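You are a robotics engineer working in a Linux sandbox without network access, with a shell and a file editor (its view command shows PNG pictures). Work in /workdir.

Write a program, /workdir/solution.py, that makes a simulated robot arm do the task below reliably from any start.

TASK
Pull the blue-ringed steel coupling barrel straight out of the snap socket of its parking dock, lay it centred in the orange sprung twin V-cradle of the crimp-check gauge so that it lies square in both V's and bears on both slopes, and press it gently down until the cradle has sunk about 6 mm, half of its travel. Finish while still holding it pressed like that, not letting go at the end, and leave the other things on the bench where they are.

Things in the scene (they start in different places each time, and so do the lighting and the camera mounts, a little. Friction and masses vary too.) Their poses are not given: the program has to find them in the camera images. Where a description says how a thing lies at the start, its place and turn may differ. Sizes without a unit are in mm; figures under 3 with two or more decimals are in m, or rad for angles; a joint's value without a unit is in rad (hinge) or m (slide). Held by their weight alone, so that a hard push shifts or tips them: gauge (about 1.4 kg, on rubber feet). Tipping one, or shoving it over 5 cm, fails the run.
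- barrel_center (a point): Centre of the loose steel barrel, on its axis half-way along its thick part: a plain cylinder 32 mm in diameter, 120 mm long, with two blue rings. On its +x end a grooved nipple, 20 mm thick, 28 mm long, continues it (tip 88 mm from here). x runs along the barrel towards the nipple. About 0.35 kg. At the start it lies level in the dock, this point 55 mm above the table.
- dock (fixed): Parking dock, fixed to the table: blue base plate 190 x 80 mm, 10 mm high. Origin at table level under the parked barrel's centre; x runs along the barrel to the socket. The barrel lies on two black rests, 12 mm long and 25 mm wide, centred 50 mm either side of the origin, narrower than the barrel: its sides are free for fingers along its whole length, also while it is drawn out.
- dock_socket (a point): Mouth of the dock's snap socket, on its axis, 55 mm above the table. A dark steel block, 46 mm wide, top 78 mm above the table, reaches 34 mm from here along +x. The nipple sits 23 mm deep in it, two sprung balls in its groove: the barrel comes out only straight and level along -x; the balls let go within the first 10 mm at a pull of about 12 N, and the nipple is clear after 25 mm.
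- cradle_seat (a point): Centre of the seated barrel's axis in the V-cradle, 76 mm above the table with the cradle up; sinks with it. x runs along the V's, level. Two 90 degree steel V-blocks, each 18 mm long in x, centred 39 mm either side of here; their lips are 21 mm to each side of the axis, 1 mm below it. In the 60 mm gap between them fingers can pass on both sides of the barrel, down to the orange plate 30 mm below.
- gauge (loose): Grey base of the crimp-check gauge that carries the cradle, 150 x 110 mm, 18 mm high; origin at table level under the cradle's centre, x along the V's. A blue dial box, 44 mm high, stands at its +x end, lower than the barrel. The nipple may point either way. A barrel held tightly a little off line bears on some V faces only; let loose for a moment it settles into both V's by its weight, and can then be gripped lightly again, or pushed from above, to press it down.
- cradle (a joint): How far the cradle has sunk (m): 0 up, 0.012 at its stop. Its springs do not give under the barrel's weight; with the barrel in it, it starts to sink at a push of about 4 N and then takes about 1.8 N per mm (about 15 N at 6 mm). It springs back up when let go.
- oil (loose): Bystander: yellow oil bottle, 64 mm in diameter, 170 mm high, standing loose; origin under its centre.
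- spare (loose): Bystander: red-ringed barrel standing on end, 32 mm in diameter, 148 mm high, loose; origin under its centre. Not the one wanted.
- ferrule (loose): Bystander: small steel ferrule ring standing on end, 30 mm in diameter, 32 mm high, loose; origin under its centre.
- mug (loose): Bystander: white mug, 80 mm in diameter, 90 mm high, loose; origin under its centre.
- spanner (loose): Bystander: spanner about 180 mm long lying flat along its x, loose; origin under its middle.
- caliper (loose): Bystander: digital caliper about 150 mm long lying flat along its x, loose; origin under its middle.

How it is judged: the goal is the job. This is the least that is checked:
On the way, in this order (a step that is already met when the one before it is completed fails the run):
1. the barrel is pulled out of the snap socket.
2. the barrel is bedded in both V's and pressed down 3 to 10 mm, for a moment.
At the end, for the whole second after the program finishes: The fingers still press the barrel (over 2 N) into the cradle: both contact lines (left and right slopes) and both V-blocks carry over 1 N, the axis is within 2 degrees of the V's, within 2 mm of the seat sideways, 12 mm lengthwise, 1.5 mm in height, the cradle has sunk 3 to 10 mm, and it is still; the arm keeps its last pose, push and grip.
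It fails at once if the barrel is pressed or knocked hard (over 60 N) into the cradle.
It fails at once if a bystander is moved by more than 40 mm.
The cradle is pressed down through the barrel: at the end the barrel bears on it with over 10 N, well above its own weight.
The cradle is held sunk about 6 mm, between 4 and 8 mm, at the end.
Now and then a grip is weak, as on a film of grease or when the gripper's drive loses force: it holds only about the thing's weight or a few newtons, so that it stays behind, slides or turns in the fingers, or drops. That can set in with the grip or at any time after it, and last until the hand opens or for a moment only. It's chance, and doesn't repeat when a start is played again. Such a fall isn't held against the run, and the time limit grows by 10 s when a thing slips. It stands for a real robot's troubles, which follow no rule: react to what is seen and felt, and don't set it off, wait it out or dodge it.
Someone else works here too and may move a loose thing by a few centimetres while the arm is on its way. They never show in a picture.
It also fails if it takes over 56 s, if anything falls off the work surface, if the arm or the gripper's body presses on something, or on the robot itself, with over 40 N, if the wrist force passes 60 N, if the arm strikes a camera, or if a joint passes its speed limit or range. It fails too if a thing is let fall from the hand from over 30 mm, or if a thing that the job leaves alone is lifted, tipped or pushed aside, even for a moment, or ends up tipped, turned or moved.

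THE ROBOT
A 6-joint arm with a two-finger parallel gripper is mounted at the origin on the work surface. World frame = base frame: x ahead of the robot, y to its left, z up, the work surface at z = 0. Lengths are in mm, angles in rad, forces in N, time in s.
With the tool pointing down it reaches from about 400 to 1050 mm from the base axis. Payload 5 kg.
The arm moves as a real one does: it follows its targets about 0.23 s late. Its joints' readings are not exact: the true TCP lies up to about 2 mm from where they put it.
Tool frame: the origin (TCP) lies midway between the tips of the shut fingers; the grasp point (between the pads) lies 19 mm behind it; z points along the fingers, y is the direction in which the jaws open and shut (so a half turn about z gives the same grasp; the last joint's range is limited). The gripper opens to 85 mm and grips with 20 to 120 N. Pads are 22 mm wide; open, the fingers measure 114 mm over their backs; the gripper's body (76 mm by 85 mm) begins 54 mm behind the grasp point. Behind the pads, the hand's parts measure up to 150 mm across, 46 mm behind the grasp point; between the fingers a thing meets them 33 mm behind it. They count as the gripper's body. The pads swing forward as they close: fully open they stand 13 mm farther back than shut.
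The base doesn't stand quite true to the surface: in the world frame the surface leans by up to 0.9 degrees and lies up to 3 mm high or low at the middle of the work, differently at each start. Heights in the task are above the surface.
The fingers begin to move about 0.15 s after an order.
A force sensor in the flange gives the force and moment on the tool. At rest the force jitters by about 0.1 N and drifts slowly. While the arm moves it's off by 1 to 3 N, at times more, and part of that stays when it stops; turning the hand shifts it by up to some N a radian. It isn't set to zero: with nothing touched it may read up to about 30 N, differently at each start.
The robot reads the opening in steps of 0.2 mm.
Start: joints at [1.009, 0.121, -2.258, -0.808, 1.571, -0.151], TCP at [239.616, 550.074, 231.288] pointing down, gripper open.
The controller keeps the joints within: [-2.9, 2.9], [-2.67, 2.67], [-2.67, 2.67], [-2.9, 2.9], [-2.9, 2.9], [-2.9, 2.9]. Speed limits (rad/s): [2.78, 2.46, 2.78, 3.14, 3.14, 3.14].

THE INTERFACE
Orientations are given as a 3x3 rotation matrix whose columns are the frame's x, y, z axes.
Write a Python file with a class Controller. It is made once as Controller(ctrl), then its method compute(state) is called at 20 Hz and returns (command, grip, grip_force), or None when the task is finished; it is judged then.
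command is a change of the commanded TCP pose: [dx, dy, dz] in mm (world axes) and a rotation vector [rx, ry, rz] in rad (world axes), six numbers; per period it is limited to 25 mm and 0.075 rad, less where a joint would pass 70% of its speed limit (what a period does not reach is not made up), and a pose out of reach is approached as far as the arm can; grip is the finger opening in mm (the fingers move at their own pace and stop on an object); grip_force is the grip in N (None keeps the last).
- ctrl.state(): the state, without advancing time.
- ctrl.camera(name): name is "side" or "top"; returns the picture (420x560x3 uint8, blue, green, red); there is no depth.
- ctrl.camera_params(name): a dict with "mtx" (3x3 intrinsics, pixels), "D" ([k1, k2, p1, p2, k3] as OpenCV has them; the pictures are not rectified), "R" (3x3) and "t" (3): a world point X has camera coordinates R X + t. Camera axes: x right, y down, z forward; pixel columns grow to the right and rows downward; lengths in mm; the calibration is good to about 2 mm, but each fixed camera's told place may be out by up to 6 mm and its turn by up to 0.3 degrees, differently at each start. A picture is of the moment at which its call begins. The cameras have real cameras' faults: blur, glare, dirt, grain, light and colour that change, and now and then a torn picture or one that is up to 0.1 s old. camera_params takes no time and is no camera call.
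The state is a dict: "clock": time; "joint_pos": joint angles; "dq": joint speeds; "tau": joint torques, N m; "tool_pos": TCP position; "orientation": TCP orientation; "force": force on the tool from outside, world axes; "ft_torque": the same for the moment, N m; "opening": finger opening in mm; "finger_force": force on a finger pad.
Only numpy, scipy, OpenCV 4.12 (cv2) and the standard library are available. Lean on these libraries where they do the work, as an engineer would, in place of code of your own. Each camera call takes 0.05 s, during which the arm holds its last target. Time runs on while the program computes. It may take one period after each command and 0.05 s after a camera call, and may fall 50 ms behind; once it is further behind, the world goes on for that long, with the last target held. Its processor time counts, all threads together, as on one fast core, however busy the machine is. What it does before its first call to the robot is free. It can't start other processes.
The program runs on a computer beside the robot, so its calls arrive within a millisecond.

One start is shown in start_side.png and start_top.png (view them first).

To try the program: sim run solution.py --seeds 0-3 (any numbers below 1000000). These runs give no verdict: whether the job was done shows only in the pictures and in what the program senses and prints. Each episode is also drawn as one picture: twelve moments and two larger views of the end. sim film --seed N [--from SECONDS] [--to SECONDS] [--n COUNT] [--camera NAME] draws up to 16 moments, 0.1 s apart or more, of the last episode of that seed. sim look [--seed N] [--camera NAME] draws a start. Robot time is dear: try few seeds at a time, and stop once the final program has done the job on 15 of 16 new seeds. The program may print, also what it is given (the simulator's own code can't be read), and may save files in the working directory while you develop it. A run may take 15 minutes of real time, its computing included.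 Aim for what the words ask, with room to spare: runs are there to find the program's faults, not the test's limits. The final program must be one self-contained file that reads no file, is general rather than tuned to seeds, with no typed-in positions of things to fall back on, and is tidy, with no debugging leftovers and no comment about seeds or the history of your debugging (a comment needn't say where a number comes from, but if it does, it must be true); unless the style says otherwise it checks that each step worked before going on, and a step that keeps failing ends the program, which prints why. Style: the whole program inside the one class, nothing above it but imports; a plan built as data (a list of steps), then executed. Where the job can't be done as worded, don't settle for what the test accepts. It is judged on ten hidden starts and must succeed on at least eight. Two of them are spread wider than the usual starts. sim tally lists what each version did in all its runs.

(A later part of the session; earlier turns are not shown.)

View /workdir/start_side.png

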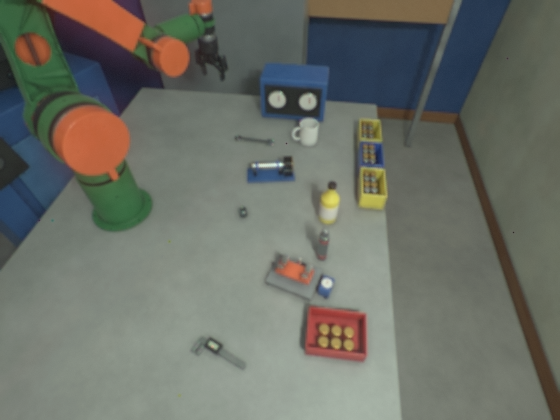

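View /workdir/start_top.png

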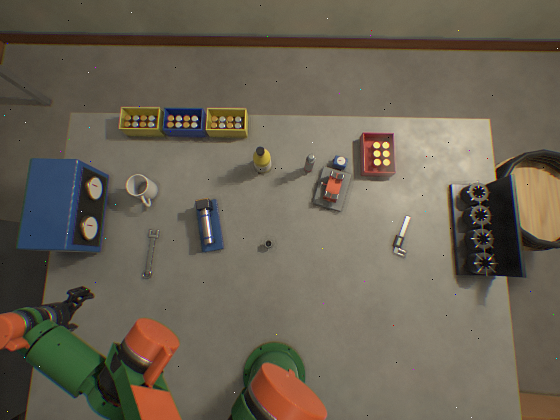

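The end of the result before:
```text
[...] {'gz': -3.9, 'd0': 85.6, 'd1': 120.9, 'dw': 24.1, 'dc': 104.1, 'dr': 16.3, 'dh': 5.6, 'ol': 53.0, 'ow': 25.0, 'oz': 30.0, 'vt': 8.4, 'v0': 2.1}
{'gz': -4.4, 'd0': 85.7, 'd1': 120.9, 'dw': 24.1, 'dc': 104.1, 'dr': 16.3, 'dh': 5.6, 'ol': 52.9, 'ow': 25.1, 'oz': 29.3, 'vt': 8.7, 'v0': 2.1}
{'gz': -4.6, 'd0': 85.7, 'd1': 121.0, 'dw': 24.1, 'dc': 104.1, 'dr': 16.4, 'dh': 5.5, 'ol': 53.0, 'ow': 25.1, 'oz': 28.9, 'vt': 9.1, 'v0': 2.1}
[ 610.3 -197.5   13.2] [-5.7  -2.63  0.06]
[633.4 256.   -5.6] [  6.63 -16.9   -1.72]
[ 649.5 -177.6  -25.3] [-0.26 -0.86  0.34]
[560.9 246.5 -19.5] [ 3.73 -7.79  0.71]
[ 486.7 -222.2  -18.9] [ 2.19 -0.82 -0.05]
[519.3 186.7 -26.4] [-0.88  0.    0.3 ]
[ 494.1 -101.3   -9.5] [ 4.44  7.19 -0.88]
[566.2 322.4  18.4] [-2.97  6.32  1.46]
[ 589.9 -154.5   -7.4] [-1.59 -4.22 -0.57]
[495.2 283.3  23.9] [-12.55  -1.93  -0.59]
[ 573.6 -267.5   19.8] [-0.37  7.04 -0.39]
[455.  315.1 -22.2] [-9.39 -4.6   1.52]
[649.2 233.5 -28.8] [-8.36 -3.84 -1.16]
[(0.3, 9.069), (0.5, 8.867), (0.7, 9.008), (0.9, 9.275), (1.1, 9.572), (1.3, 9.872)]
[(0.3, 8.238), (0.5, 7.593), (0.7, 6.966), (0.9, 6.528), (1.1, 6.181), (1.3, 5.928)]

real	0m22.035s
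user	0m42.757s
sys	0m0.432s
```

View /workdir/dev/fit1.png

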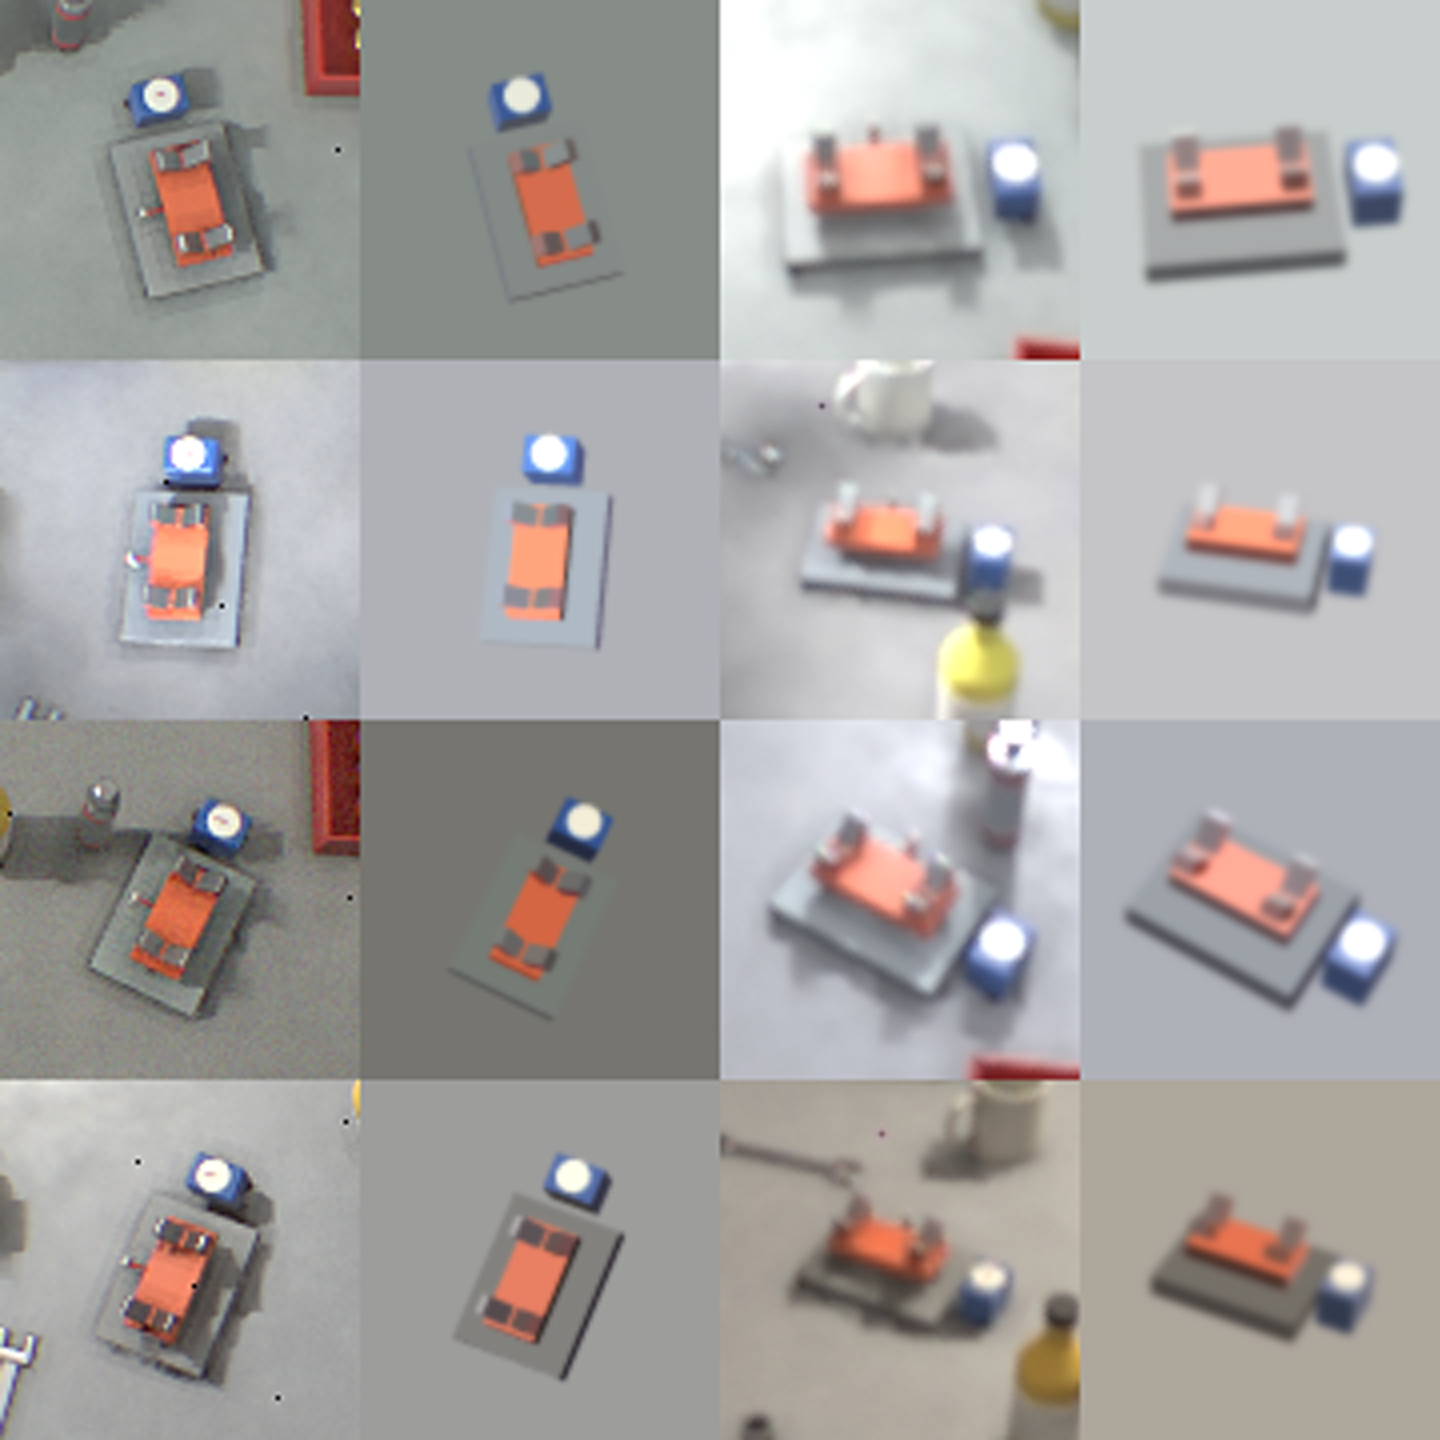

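```bash
cd /workdir; export OMP_NUM_THREADS=1 OPENBLAS_NUM_THREADS=1
sed -i "s/('side',1.1)/('side',1.6)/; s/(.3,.5,.7,.9,1.1,1.3)/(.5,1.3,1.5,1.7,1.9)/" dev/shape.py; (python3 dev/shape.py 0 > dev/o0 & python3 dev/shape.py 1 > dev/o1; wait); for f in dev/o0 dev/o1; do sed -n 9p $f; tail -1 $f; done
cat > dev/vision.txt <<'E'
    # ------------------------------------------------------------------ shapes
    # A shape is a list of faces (material, corners, outward normal), lowest first.
    # A pose is (x, y, z, yaw, pitch).

    @staticmethod
    def _prism(material, base, sweep):
        base = np.array(base, float)
        top = base + sweep
        middle = (base + top).mean(0) / 2
        sides = [np.array([base[i - 1], base[i], top[i], top[i - 1]]) for i in range(len(base))]
        faces = []
        for corners in [base, top] + sides:
            normal = np.cross(corners[1] - corners[0], corners[2] - corners[0])
            faces.append((material, corners, normal * np.sign(normal @ (corners[0] - middle))))
        return faces

    def _box(self, material, x0, x1, half_width, z0, z1):
        end = [(x0, -half_width, z0), (x0, half_width, z0), (x0, half_width, z1), (x0, -half_width, z1)]
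        return self._prism(material, end, (x1 - x0, 0, 0))

    @staticmethod
    def _circle(radius):
        return [(radius * np.cos(a), radius * np.sin(a)) for a in np.arange(12) * np.pi / 6]

    def _barrel_shape(self, height=0.0):
        def rod(material, x0, x1, radius):
            return self._prism(material, [(x0, y, height + z) for y, z in self._circle(radius)], (x1 - x0, 0, 0))
        return (rod("steel", 60, 88, 10) + rod("steel", -60, 60, self.RADIUS)
                + rod("ring", -43, -37, 16.3)[2:] + rod("ring", 37, 43, 16.3)[2:])

    def _dock_shape(self, with_barrel):
        return (self._box("blue", -83, 107, 40, 0, 10)
                + self._box("black", -56, -44, 12.5, 10, 39) + self._box("black", 44, 56, 12.5, 10, 39)
                + (self._barrel_shape(self.DOCK_HEIGHT) if with_barrel else [])
                + self._box("dark", 65, 96, 23, 10, 78) + self._box("brass", 96, 100, 22, 34, 77))

    def _gauge_shape(self):
        faces = (self._box("grey", -75, 75, 55, 0, 18) + self._box("blue", 86, 121, 24, 0, 44)
                 + self._prism("white", [(104 + x, y, 44) for x, y in self._circle(16)], (0, 0, 5))
                 + self._box("orange", -53, 53, 25, 34, 46))
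        for x in (-48, 30):
            for side in (1, -1):
                slope = [(x, side * y, z) for y, z in ((2, 55.5), (21.5, 75), (29.5, 67), (10, 47.5))]
                faces += self._prism("steel", slope, (18, 0, 0))
        return faces

    # ------------------------------------------------------------------ vision

    @staticmethod
    def _axes(yaw, pitch=0.0):
        return Rotation.from_euler("ZY", [yaw, pitch]).as_matrix()

    @staticmethod
    def _project(cam, points):
        points = points.reshape(-1, 3) @ cam["R"].T + cam["t"]
        return cv2.projectPoints(points, np.zeros(3), np.zeros(3), cam["mtx"], cam["D"])[0][:, 0]

    def _look(self, name):
        """A view: the camera's calibration, its picture balanced on the grey bench, and its tints."""
        cam = self.cameras[name]
        a, b, c = (self.ctrl.camera(name) for _ in range(3))
        median = np.maximum(np.minimum(a, b), np.minimum(np.maximum(a, b), c))
        bench = self._flatten(cam, median, 0.0)[::4, ::4].reshape(-1, 3)
        image = median * (128 / np.maximum(np.median(bench, 0), 1)).astype(np.float32)
        blue, green, red = cv2.split(image)
        total = blue + green + red + 60
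        tint = cv2.merge([(blue - red) / total, (red - green) / total])
        return dict(cam, image=image, tint=np.clip(6 * tint - 0.1, 0, 1))

    def _flatten(self, cam, image, height):
        """The picture resampled on a level grid over the work area (rows along y, columns along x)."""
        (x0, x1), (y0, y1) = self.AREA
        knot = 5 * self.CELL
        xs, ys = np.meshgrid(np.arange(x0 + knot / 2, x1, knot), np.arange(y0 + knot / 2, y1, knot))
        pixels = self._project(cam, np.dstack([xs, ys, np.full_like(xs, height)]))
        pixels = cv2.resize(pixels.reshape(*xs.shape, 2).astype(np.float32), None, fx=5, fy=5)
        return cv2.remap(image, pixels, None, cv2.INTER_LINEAR)

    def _draw(self, shape, pose, cam, window):
        """The number of the face seen at each sub-pixel of a window (left, top, width, height); 0 for none."""
        axes = self._axes(*pose[3:])
        eye = axes.T @ (-cam["R"].T @ cam["t"] - pose[:3])
        pixels = self._project(cam, np.vstack([face[1] for face in shape]) @ axes.T + pose[:3])
        pixels = np.round(16 * ((pixels - window[:2] + 0.5) * self.SUBPIXELS - 0.5)).astype(np.int32)
        labels = np.zeros((window[3] * self.SUBPIXELS, window[2] * self.SUBPIXELS), np.uint8)
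        first = 0
        for number, (_, corners, normal) in enumerate(shape, 1):
            if normal @ (eye - corners[0]) > 0:
                cv2.fillConvexPoly(labels, pixels[first:first + len(corners)], number, shift=4)
            first += len(corners)
        return labels

    def _paint(self, labels, colours, blur):
        scale = 1 / self.SUBPIXELS
        image = cv2.resize(np.take(colours, labels, 0), None, fx=scale, fy=scale, interpolation=cv2.INTER_AREA)
        return cv2.GaussianBlur(image, (0, 0), blur)

    @staticmethod
    def _tints(shape):
        return np.float32([(0, 0)] + [(face[0] in ("blue", "ring"), face[0] == "orange") for face in shape])

    def _search(self, shape, view, height, count):
        """Rough level poses at which the blue and orange seen at the given height match the shape's."""
        half = int(max(np.abs(face[1][:, 0]).max() for face in shape) / self.CELL) + 6
        window = np.array([-half, -half, 2 * half + 1, 2 * half + 1])
        far = 1e5
        overhead = dict(R=np.diag([1.0, -1, -1]), t=np.array([0, 0, far]), D=np.zeros(5),
                        mtx=np.diag([far / self.CELL, -far / self.CELL, 1]))
        seen = cv2.GaussianBlur(self._flatten(view, view["tint"], height), (0, 0), 1)
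        power = (seen ** 2).sum(2)
        yaws = np.arange(36) * np.pi / 18
        scores = []
        for yaw in yaws:
            labels = self._draw(shape, np.array([0, 0, 0, yaw, 0]), overhead, window)
            wanted = self._paint(labels, self._tints(shape), 1)
            around = self._surroundings(labels).astype(np.float32)
            norm = (cv2.filter2D(power, -1, around) + 1e-3 * around.sum()) * (wanted ** 2).sum()
            scores.append(sum(cv2.filter2D(seen[..., i], -1, wanted[..., i]) for i in (0, 1)) / np.sqrt(norm))
        best, turn = np.max(scores, 0), np.argmax(scores, 0)
        poses = []
        for _ in range(count):
            column, row = cv2.minMaxLoc(best)[3]
            x, y = np.array(self.AREA)[:, 0] + (np.array([column, row]) + 0.5) * self.CELL
            poses.append(np.array([x, y, 0, yaws[turn[row, column]], 0]))
            cv2.circle(best, (column, row), 8, 0, -1)
        return poses

    def _surroundings(self, labels):
        step = self.SUBPIXELS
        disc = cv2.getStructuringElement(cv2.MORPH_ELLIPSE, (11, 11))
        return cv2.dilate(labels[step // 2::step, step // 2::step], disc) > 0

    def _hidden(self, cam, window):
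        """The pixels of a window that the hand covers."""
        mask = np.zeros((window[3], window[2]), np.uint8)
        for half_x, half_y, near, far in self.HAND:
            corners = np.array(list(product((-half_x, half_x), (-half_y, half_y), (-near, -far))))
            pixels = self._project(cam, corners @ self.state["orientation"].T + self.state["tool_pos"])
            cv2.fillConvexPoly(mask, cv2.convexHull(np.round(pixels - window[:2]).astype(np.int32)), 1)
        return mask > 0

    def _compare(self, shape, pose, view, nudges):
        """Colour each face to suit the picture; return the normal equations for the nudges and the match."""
        corners = np.vstack([face[1] for face in shape]) @ self._axes(*pose[3:]).T + pose[:3]
        pixels = self._project(view, corners)
        size = np.array(view["image"].shape[1::-1])
        low = np.clip(pixels.min(0) - 7, 0, size - 4).astype(int)
        high = np.clip(pixels.max(0) + 8, low + 4, size).astype(int)
        window = np.r_[low, high - low]
        crop = np.s_[low[1]:high[1], low[0]:high[0]]
        labels = self._draw(shape, pose, view, window)
        used = self._surroundings(labels) & ~self._hidden(view, window)
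        if used.sum() < 50:
            return 0, 0, 0.0, 0.0

        def paint(drawing, colours):
            return self._paint(drawing, colours, view["blur"])[used]

        seen = view["image"][crop][used] @ self.OPPONENT.T
        shown = np.flatnonzero(np.bincount(labels.ravel()))
        pick = np.eye(len(shape) + 1, dtype=np.float32)[:, shown]
        cover = paint(labels, pick) @ pick.T
        materials = np.array(["bench"] + [face[0] for face in shape])
        alike = materials[:, None] == materials
        prior = 0.5001 * np.eye(len(alike)) - 0.5 * alike / alike.sum(1)
        weight = np.ones((len(seen), 1), np.float32)
        for _ in range(3):
            colours = np.linalg.solve(cover.T @ (weight * cover) + prior, cover.T @ (weight * seen)).astype(np.float32)
            error = seen - cover @ colours
            square = (error ** 2).sum(1, keepdims=True)
            spread = 4 * np.median(square) + 4
            weight = 1 / (1 + square / spread)
        root = np.sqrt(weight / spread) / view["blur"]
        slopes = np.array([(root * (paint(self._draw(shape, pose + nudge, view, window), colours)
                                    - paint(self._draw(shape, pose - nudge, view, window), colours)) / 2).ravel()
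                           for nudge in nudges])
        wanted, tint = self._paint(labels, self._tints(shape), view["blur"]), view["tint"][crop][used]
        match = (wanted[used] * tint).sum() / np.sqrt((wanted ** 2).sum() * ((tint ** 2).sum() + 1e-3 * len(tint)))
        return slopes @ slopes.T, slopes @ (root * error).ravel(), float(match), float(np.sqrt(square).mean())

    def _fit(self, shape, pose, views, free=(0, 1, 3)):
        """Refine the free parts of a pose by rendering and comparing; return it and each view's match."""
        nudges = np.diag([1.5, 1.5, 1.5, 0.02, 0.02])[list(free)]
        for _ in range(12):
            normal, target, match, _ = zip(*(self._compare(shape, pose, view, nudges) for view in views))
            step = np.linalg.solve(sum(normal) + 0.1 * np.eye(len(free)), sum(target) + np.zeros(len(free)))
            pose = pose + np.clip(1.4 * step, -3, 3) @ nudges
            if np.abs(step).max() < 0.06:
                break
        return pose, match
E
cat > dev/head.txt <<'E'
from itertools import product
import cv2, pickle, time
import numpy as np
from scipy.spatial.transform import Rotation
class Controller:
    RADIUS=16.; DOCK_HEIGHT=55.; AREA=((260,900),(-600,600)); CELL=4.; SUBPIXELS=4
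    HAND=((13,32,0,40),(21,68,40,90),(40,45,72,260))
    OPPONENT=np.float32([[.13,.14,.13],[.7,0,-.7],[-.4,.8,-.4]])
    def __init__(self,ctrl):
        cv2.setNumThreads(1)
        self.dock_shape=self._dock_shape(True); self.gauge_shape=self._gauge_shape(); self.barrel_shape=self._barrel_shape()
        self.ctrl=ctrl; self.cameras={n:dict(ctrl.camera_params(n),blur=b) for n,b in(('top',.6),('side',1.5))}
        self.state=ctrl.state(); self.g=None
    def survey(s):
        t=time.process_time();V=[s._look(n) for n in s.cameras]; out=[]
        for sh,h in((s.dock_shape,10),(s.gauge_shape,45)):
            t1=time.process_time(); p0=s._search(sh,V[0],h,1)[0]; t2=time.process_time()
            p,m=s._fit(sh,p0,V[:1]); q,m2=s._fit(sh,p,V[1:])
            k=[1,1,1,57.3,1]; print(np.round((p0-p)*k)[[0,1,3]],np.round(p*k,1)[[0,1,3]],np.round((q-p)*k,1)[[0,1,3]],np.round(m+m2,2),'%.2f %.2f'%(t2-t1,time.process_time()-t))
            out.append(p+(q-p)*[.5,.25,0,.2,0])
        return out
E
cat dev/head.txt dev/vision.txt > dev/v.py; cat > dev/tv.py <<'E'
from common import *
from v import Controller
class C:
    def __init__(s,d): s.d=d; s.i=0
    def camera(s,n): s.i+=1; return s.d[n][s.i%5]
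    def camera_params(s,n): return s.d[n+'_p']
    def state(s): return s.d['st']
for d in load(): Controller(C(d)).survey()
E
python3 dev/tv.py
```

```text
{'p0': -82.3, 'p1': 105.5, 'pw': 39.4, 's0': 64.4, 's1': 95.7, 's2': 100.6, 'sz': 37.3, 'r': 40.2, 'r2': 39.8, 'rw': 3.0}
[(0.5, 7.306), (1.3, 5.508), (1.5, 5.326), (1.7, 5.269), (1.9, 5.308)]
{'gz': -3.3, 'd0': 85.9, 'd1': 120.9, 'dw': 24.2, 'dc': 104.0, 'dr': 16.3, 'dh': 5.7, 'ol': 53.2, 'ow': 25.2, 'oz': 31.5, 'vt': 8.3, 'v0': 2.2}
[(0.5, 7.733), (1.3, 6.018), (1.5, 5.834), (1.7, 5.745), (1.9, 5.745)]
[ 3.  2. -2.] [539.1 196.  332.1] [-7.9  2.4 -1.1] [0.91 0.9 ] 0.33 0.50
[-0.  4. -3.] [ 610.2 -197.6   13.1] [-5.5 -3.2  0.3] [0.92 0.92] 0.25 0.83
[ 3. -3.  4.] [ 618.7 -175.3   25.8] [  6.2 -14.3  -0.7] [0.97 0.95] 0.32 0.58
[ 1.  2. -4.] [633.4 256.2 354.4] [  6.6 -17.8  -1.5] [0.93 0.95] 0.24 0.93
[1. 4. 3.] [525.4 274.3 336.7] [-2.9  1.9  0.5] [0.87 0.88] 0.32 0.45
[ 4.  4. -5.] [ 649.5 -177.6  334.8] [-0.  -1.3  0.4] [0.93 0.91] 0.25 0.79
[-1. -2. -5.] [ 451.  -131.7    4.9] [ 3.3 -3.5  0.3] [0.97 0.92] 0.31 0.49
[ 1. -0. -1.] [560.9 246.3 340.6] [ 3.3 -8.1  0.8] [0.88 0.91] 0.25 0.81
[1. 3. 4.] [524.9 247.1 335.7] [-0.9  3.7  0.1] [0.97 0.95] 0.32 0.52
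[-1.  0. -1.] [ 486.6 -222.   341.1] [ 2.1 -1.2  0. ] [0.94 0.91] 0.24 0.83
[ 2. -3.  3.] [ 559.9 -223.4  347.4] [ 2.2 -4.2  0.1] [0.97 0.88] 0.32 0.50
[ 3.  3. -4.] [519.3 186.7 333.6] [-1.1 -1.9  0.7] [0.93 0.71] 0.25 0.84
[ 2.  4. -3.] [523.7 137.7 353.2] [ 5.2  6.6 -1.2] [0.95 0.93] 0.31 0.48
[ 0. -1. -0.] [ 494.  -101.4  350.5] [ 4.4  6.7 -0.5] [0.94 0.94] 0.25 0.81
[ 1. -1. -5.] [ 452.9 -221.2  344.5] [-2.2  1.   0.7] [0.97 0.93] 0.32 0.44
[ 4. -0.  2.] [566.1 322.4  18.5] [-3.   5.6  2.1] [0.9  0.92] 0.24 0.81
[0. 5. 4.] [433.9 357.   16.3] [-1.9 -5.1 -0.3] [0.95 0.97] 0.31 0.52
[ 0.  0. -2.] [ 589.9 -154.5  352.5] [-1.6 -3.5 -0.7] [0.95 0.97] 0.25 0.85
[ 2. -4.  4.] [ 552.2 -126.3   15.9] [-8.8 -2.4 -0.1] [0.96 0.89] 0.32 0.48
[-1.  3. -4.] [495.  282.9  24. ] [-12.2  -2.7  -0.6] [0.71 0.91] 0.25 0.82
[1. 2. 0.] [513.1 159.6 339.6] [-5.5 11.4  0.2] [0.96 0.91] 0.32 0.48
[0. 2. 0.] [ 573.7 -267.7   19.9] [-0.3  6.7 -0.2] [0.93 0.9 ] 0.27 0.87
[-0.  2. -4.] [402.4 127.6 333.6] [ 7.4 -2.7  0.1] [0.95 0.94] 0.32 0.45
[ 1. -2.  1.] [509.4 -59.7 338.7] [ 7.6  0.1 -0.1] [0.9  0.92] 0.25 0.80
[ 0. -3. -1.] [ 565.5 -242.6  341.4] [-5.8  1.6  1. ] [0.93 0.97] 0.33 0.48
[-1. -1.  2.] [455.1 315.2 337.7] [-9.6 -2.9  1.4] [0.93 0.96] 0.26 0.84
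[ 2. -3.  4.] [ 632.5 -114.7  346.2] [-8.6 -1.4 -1.4] [0.94 0.79] 0.34 0.47
[ 1.  1. -1.] [649.1 233.4 331.3] [-8.3 -4.6 -0.9] [0.91 0.89] 0.25 0.80
```

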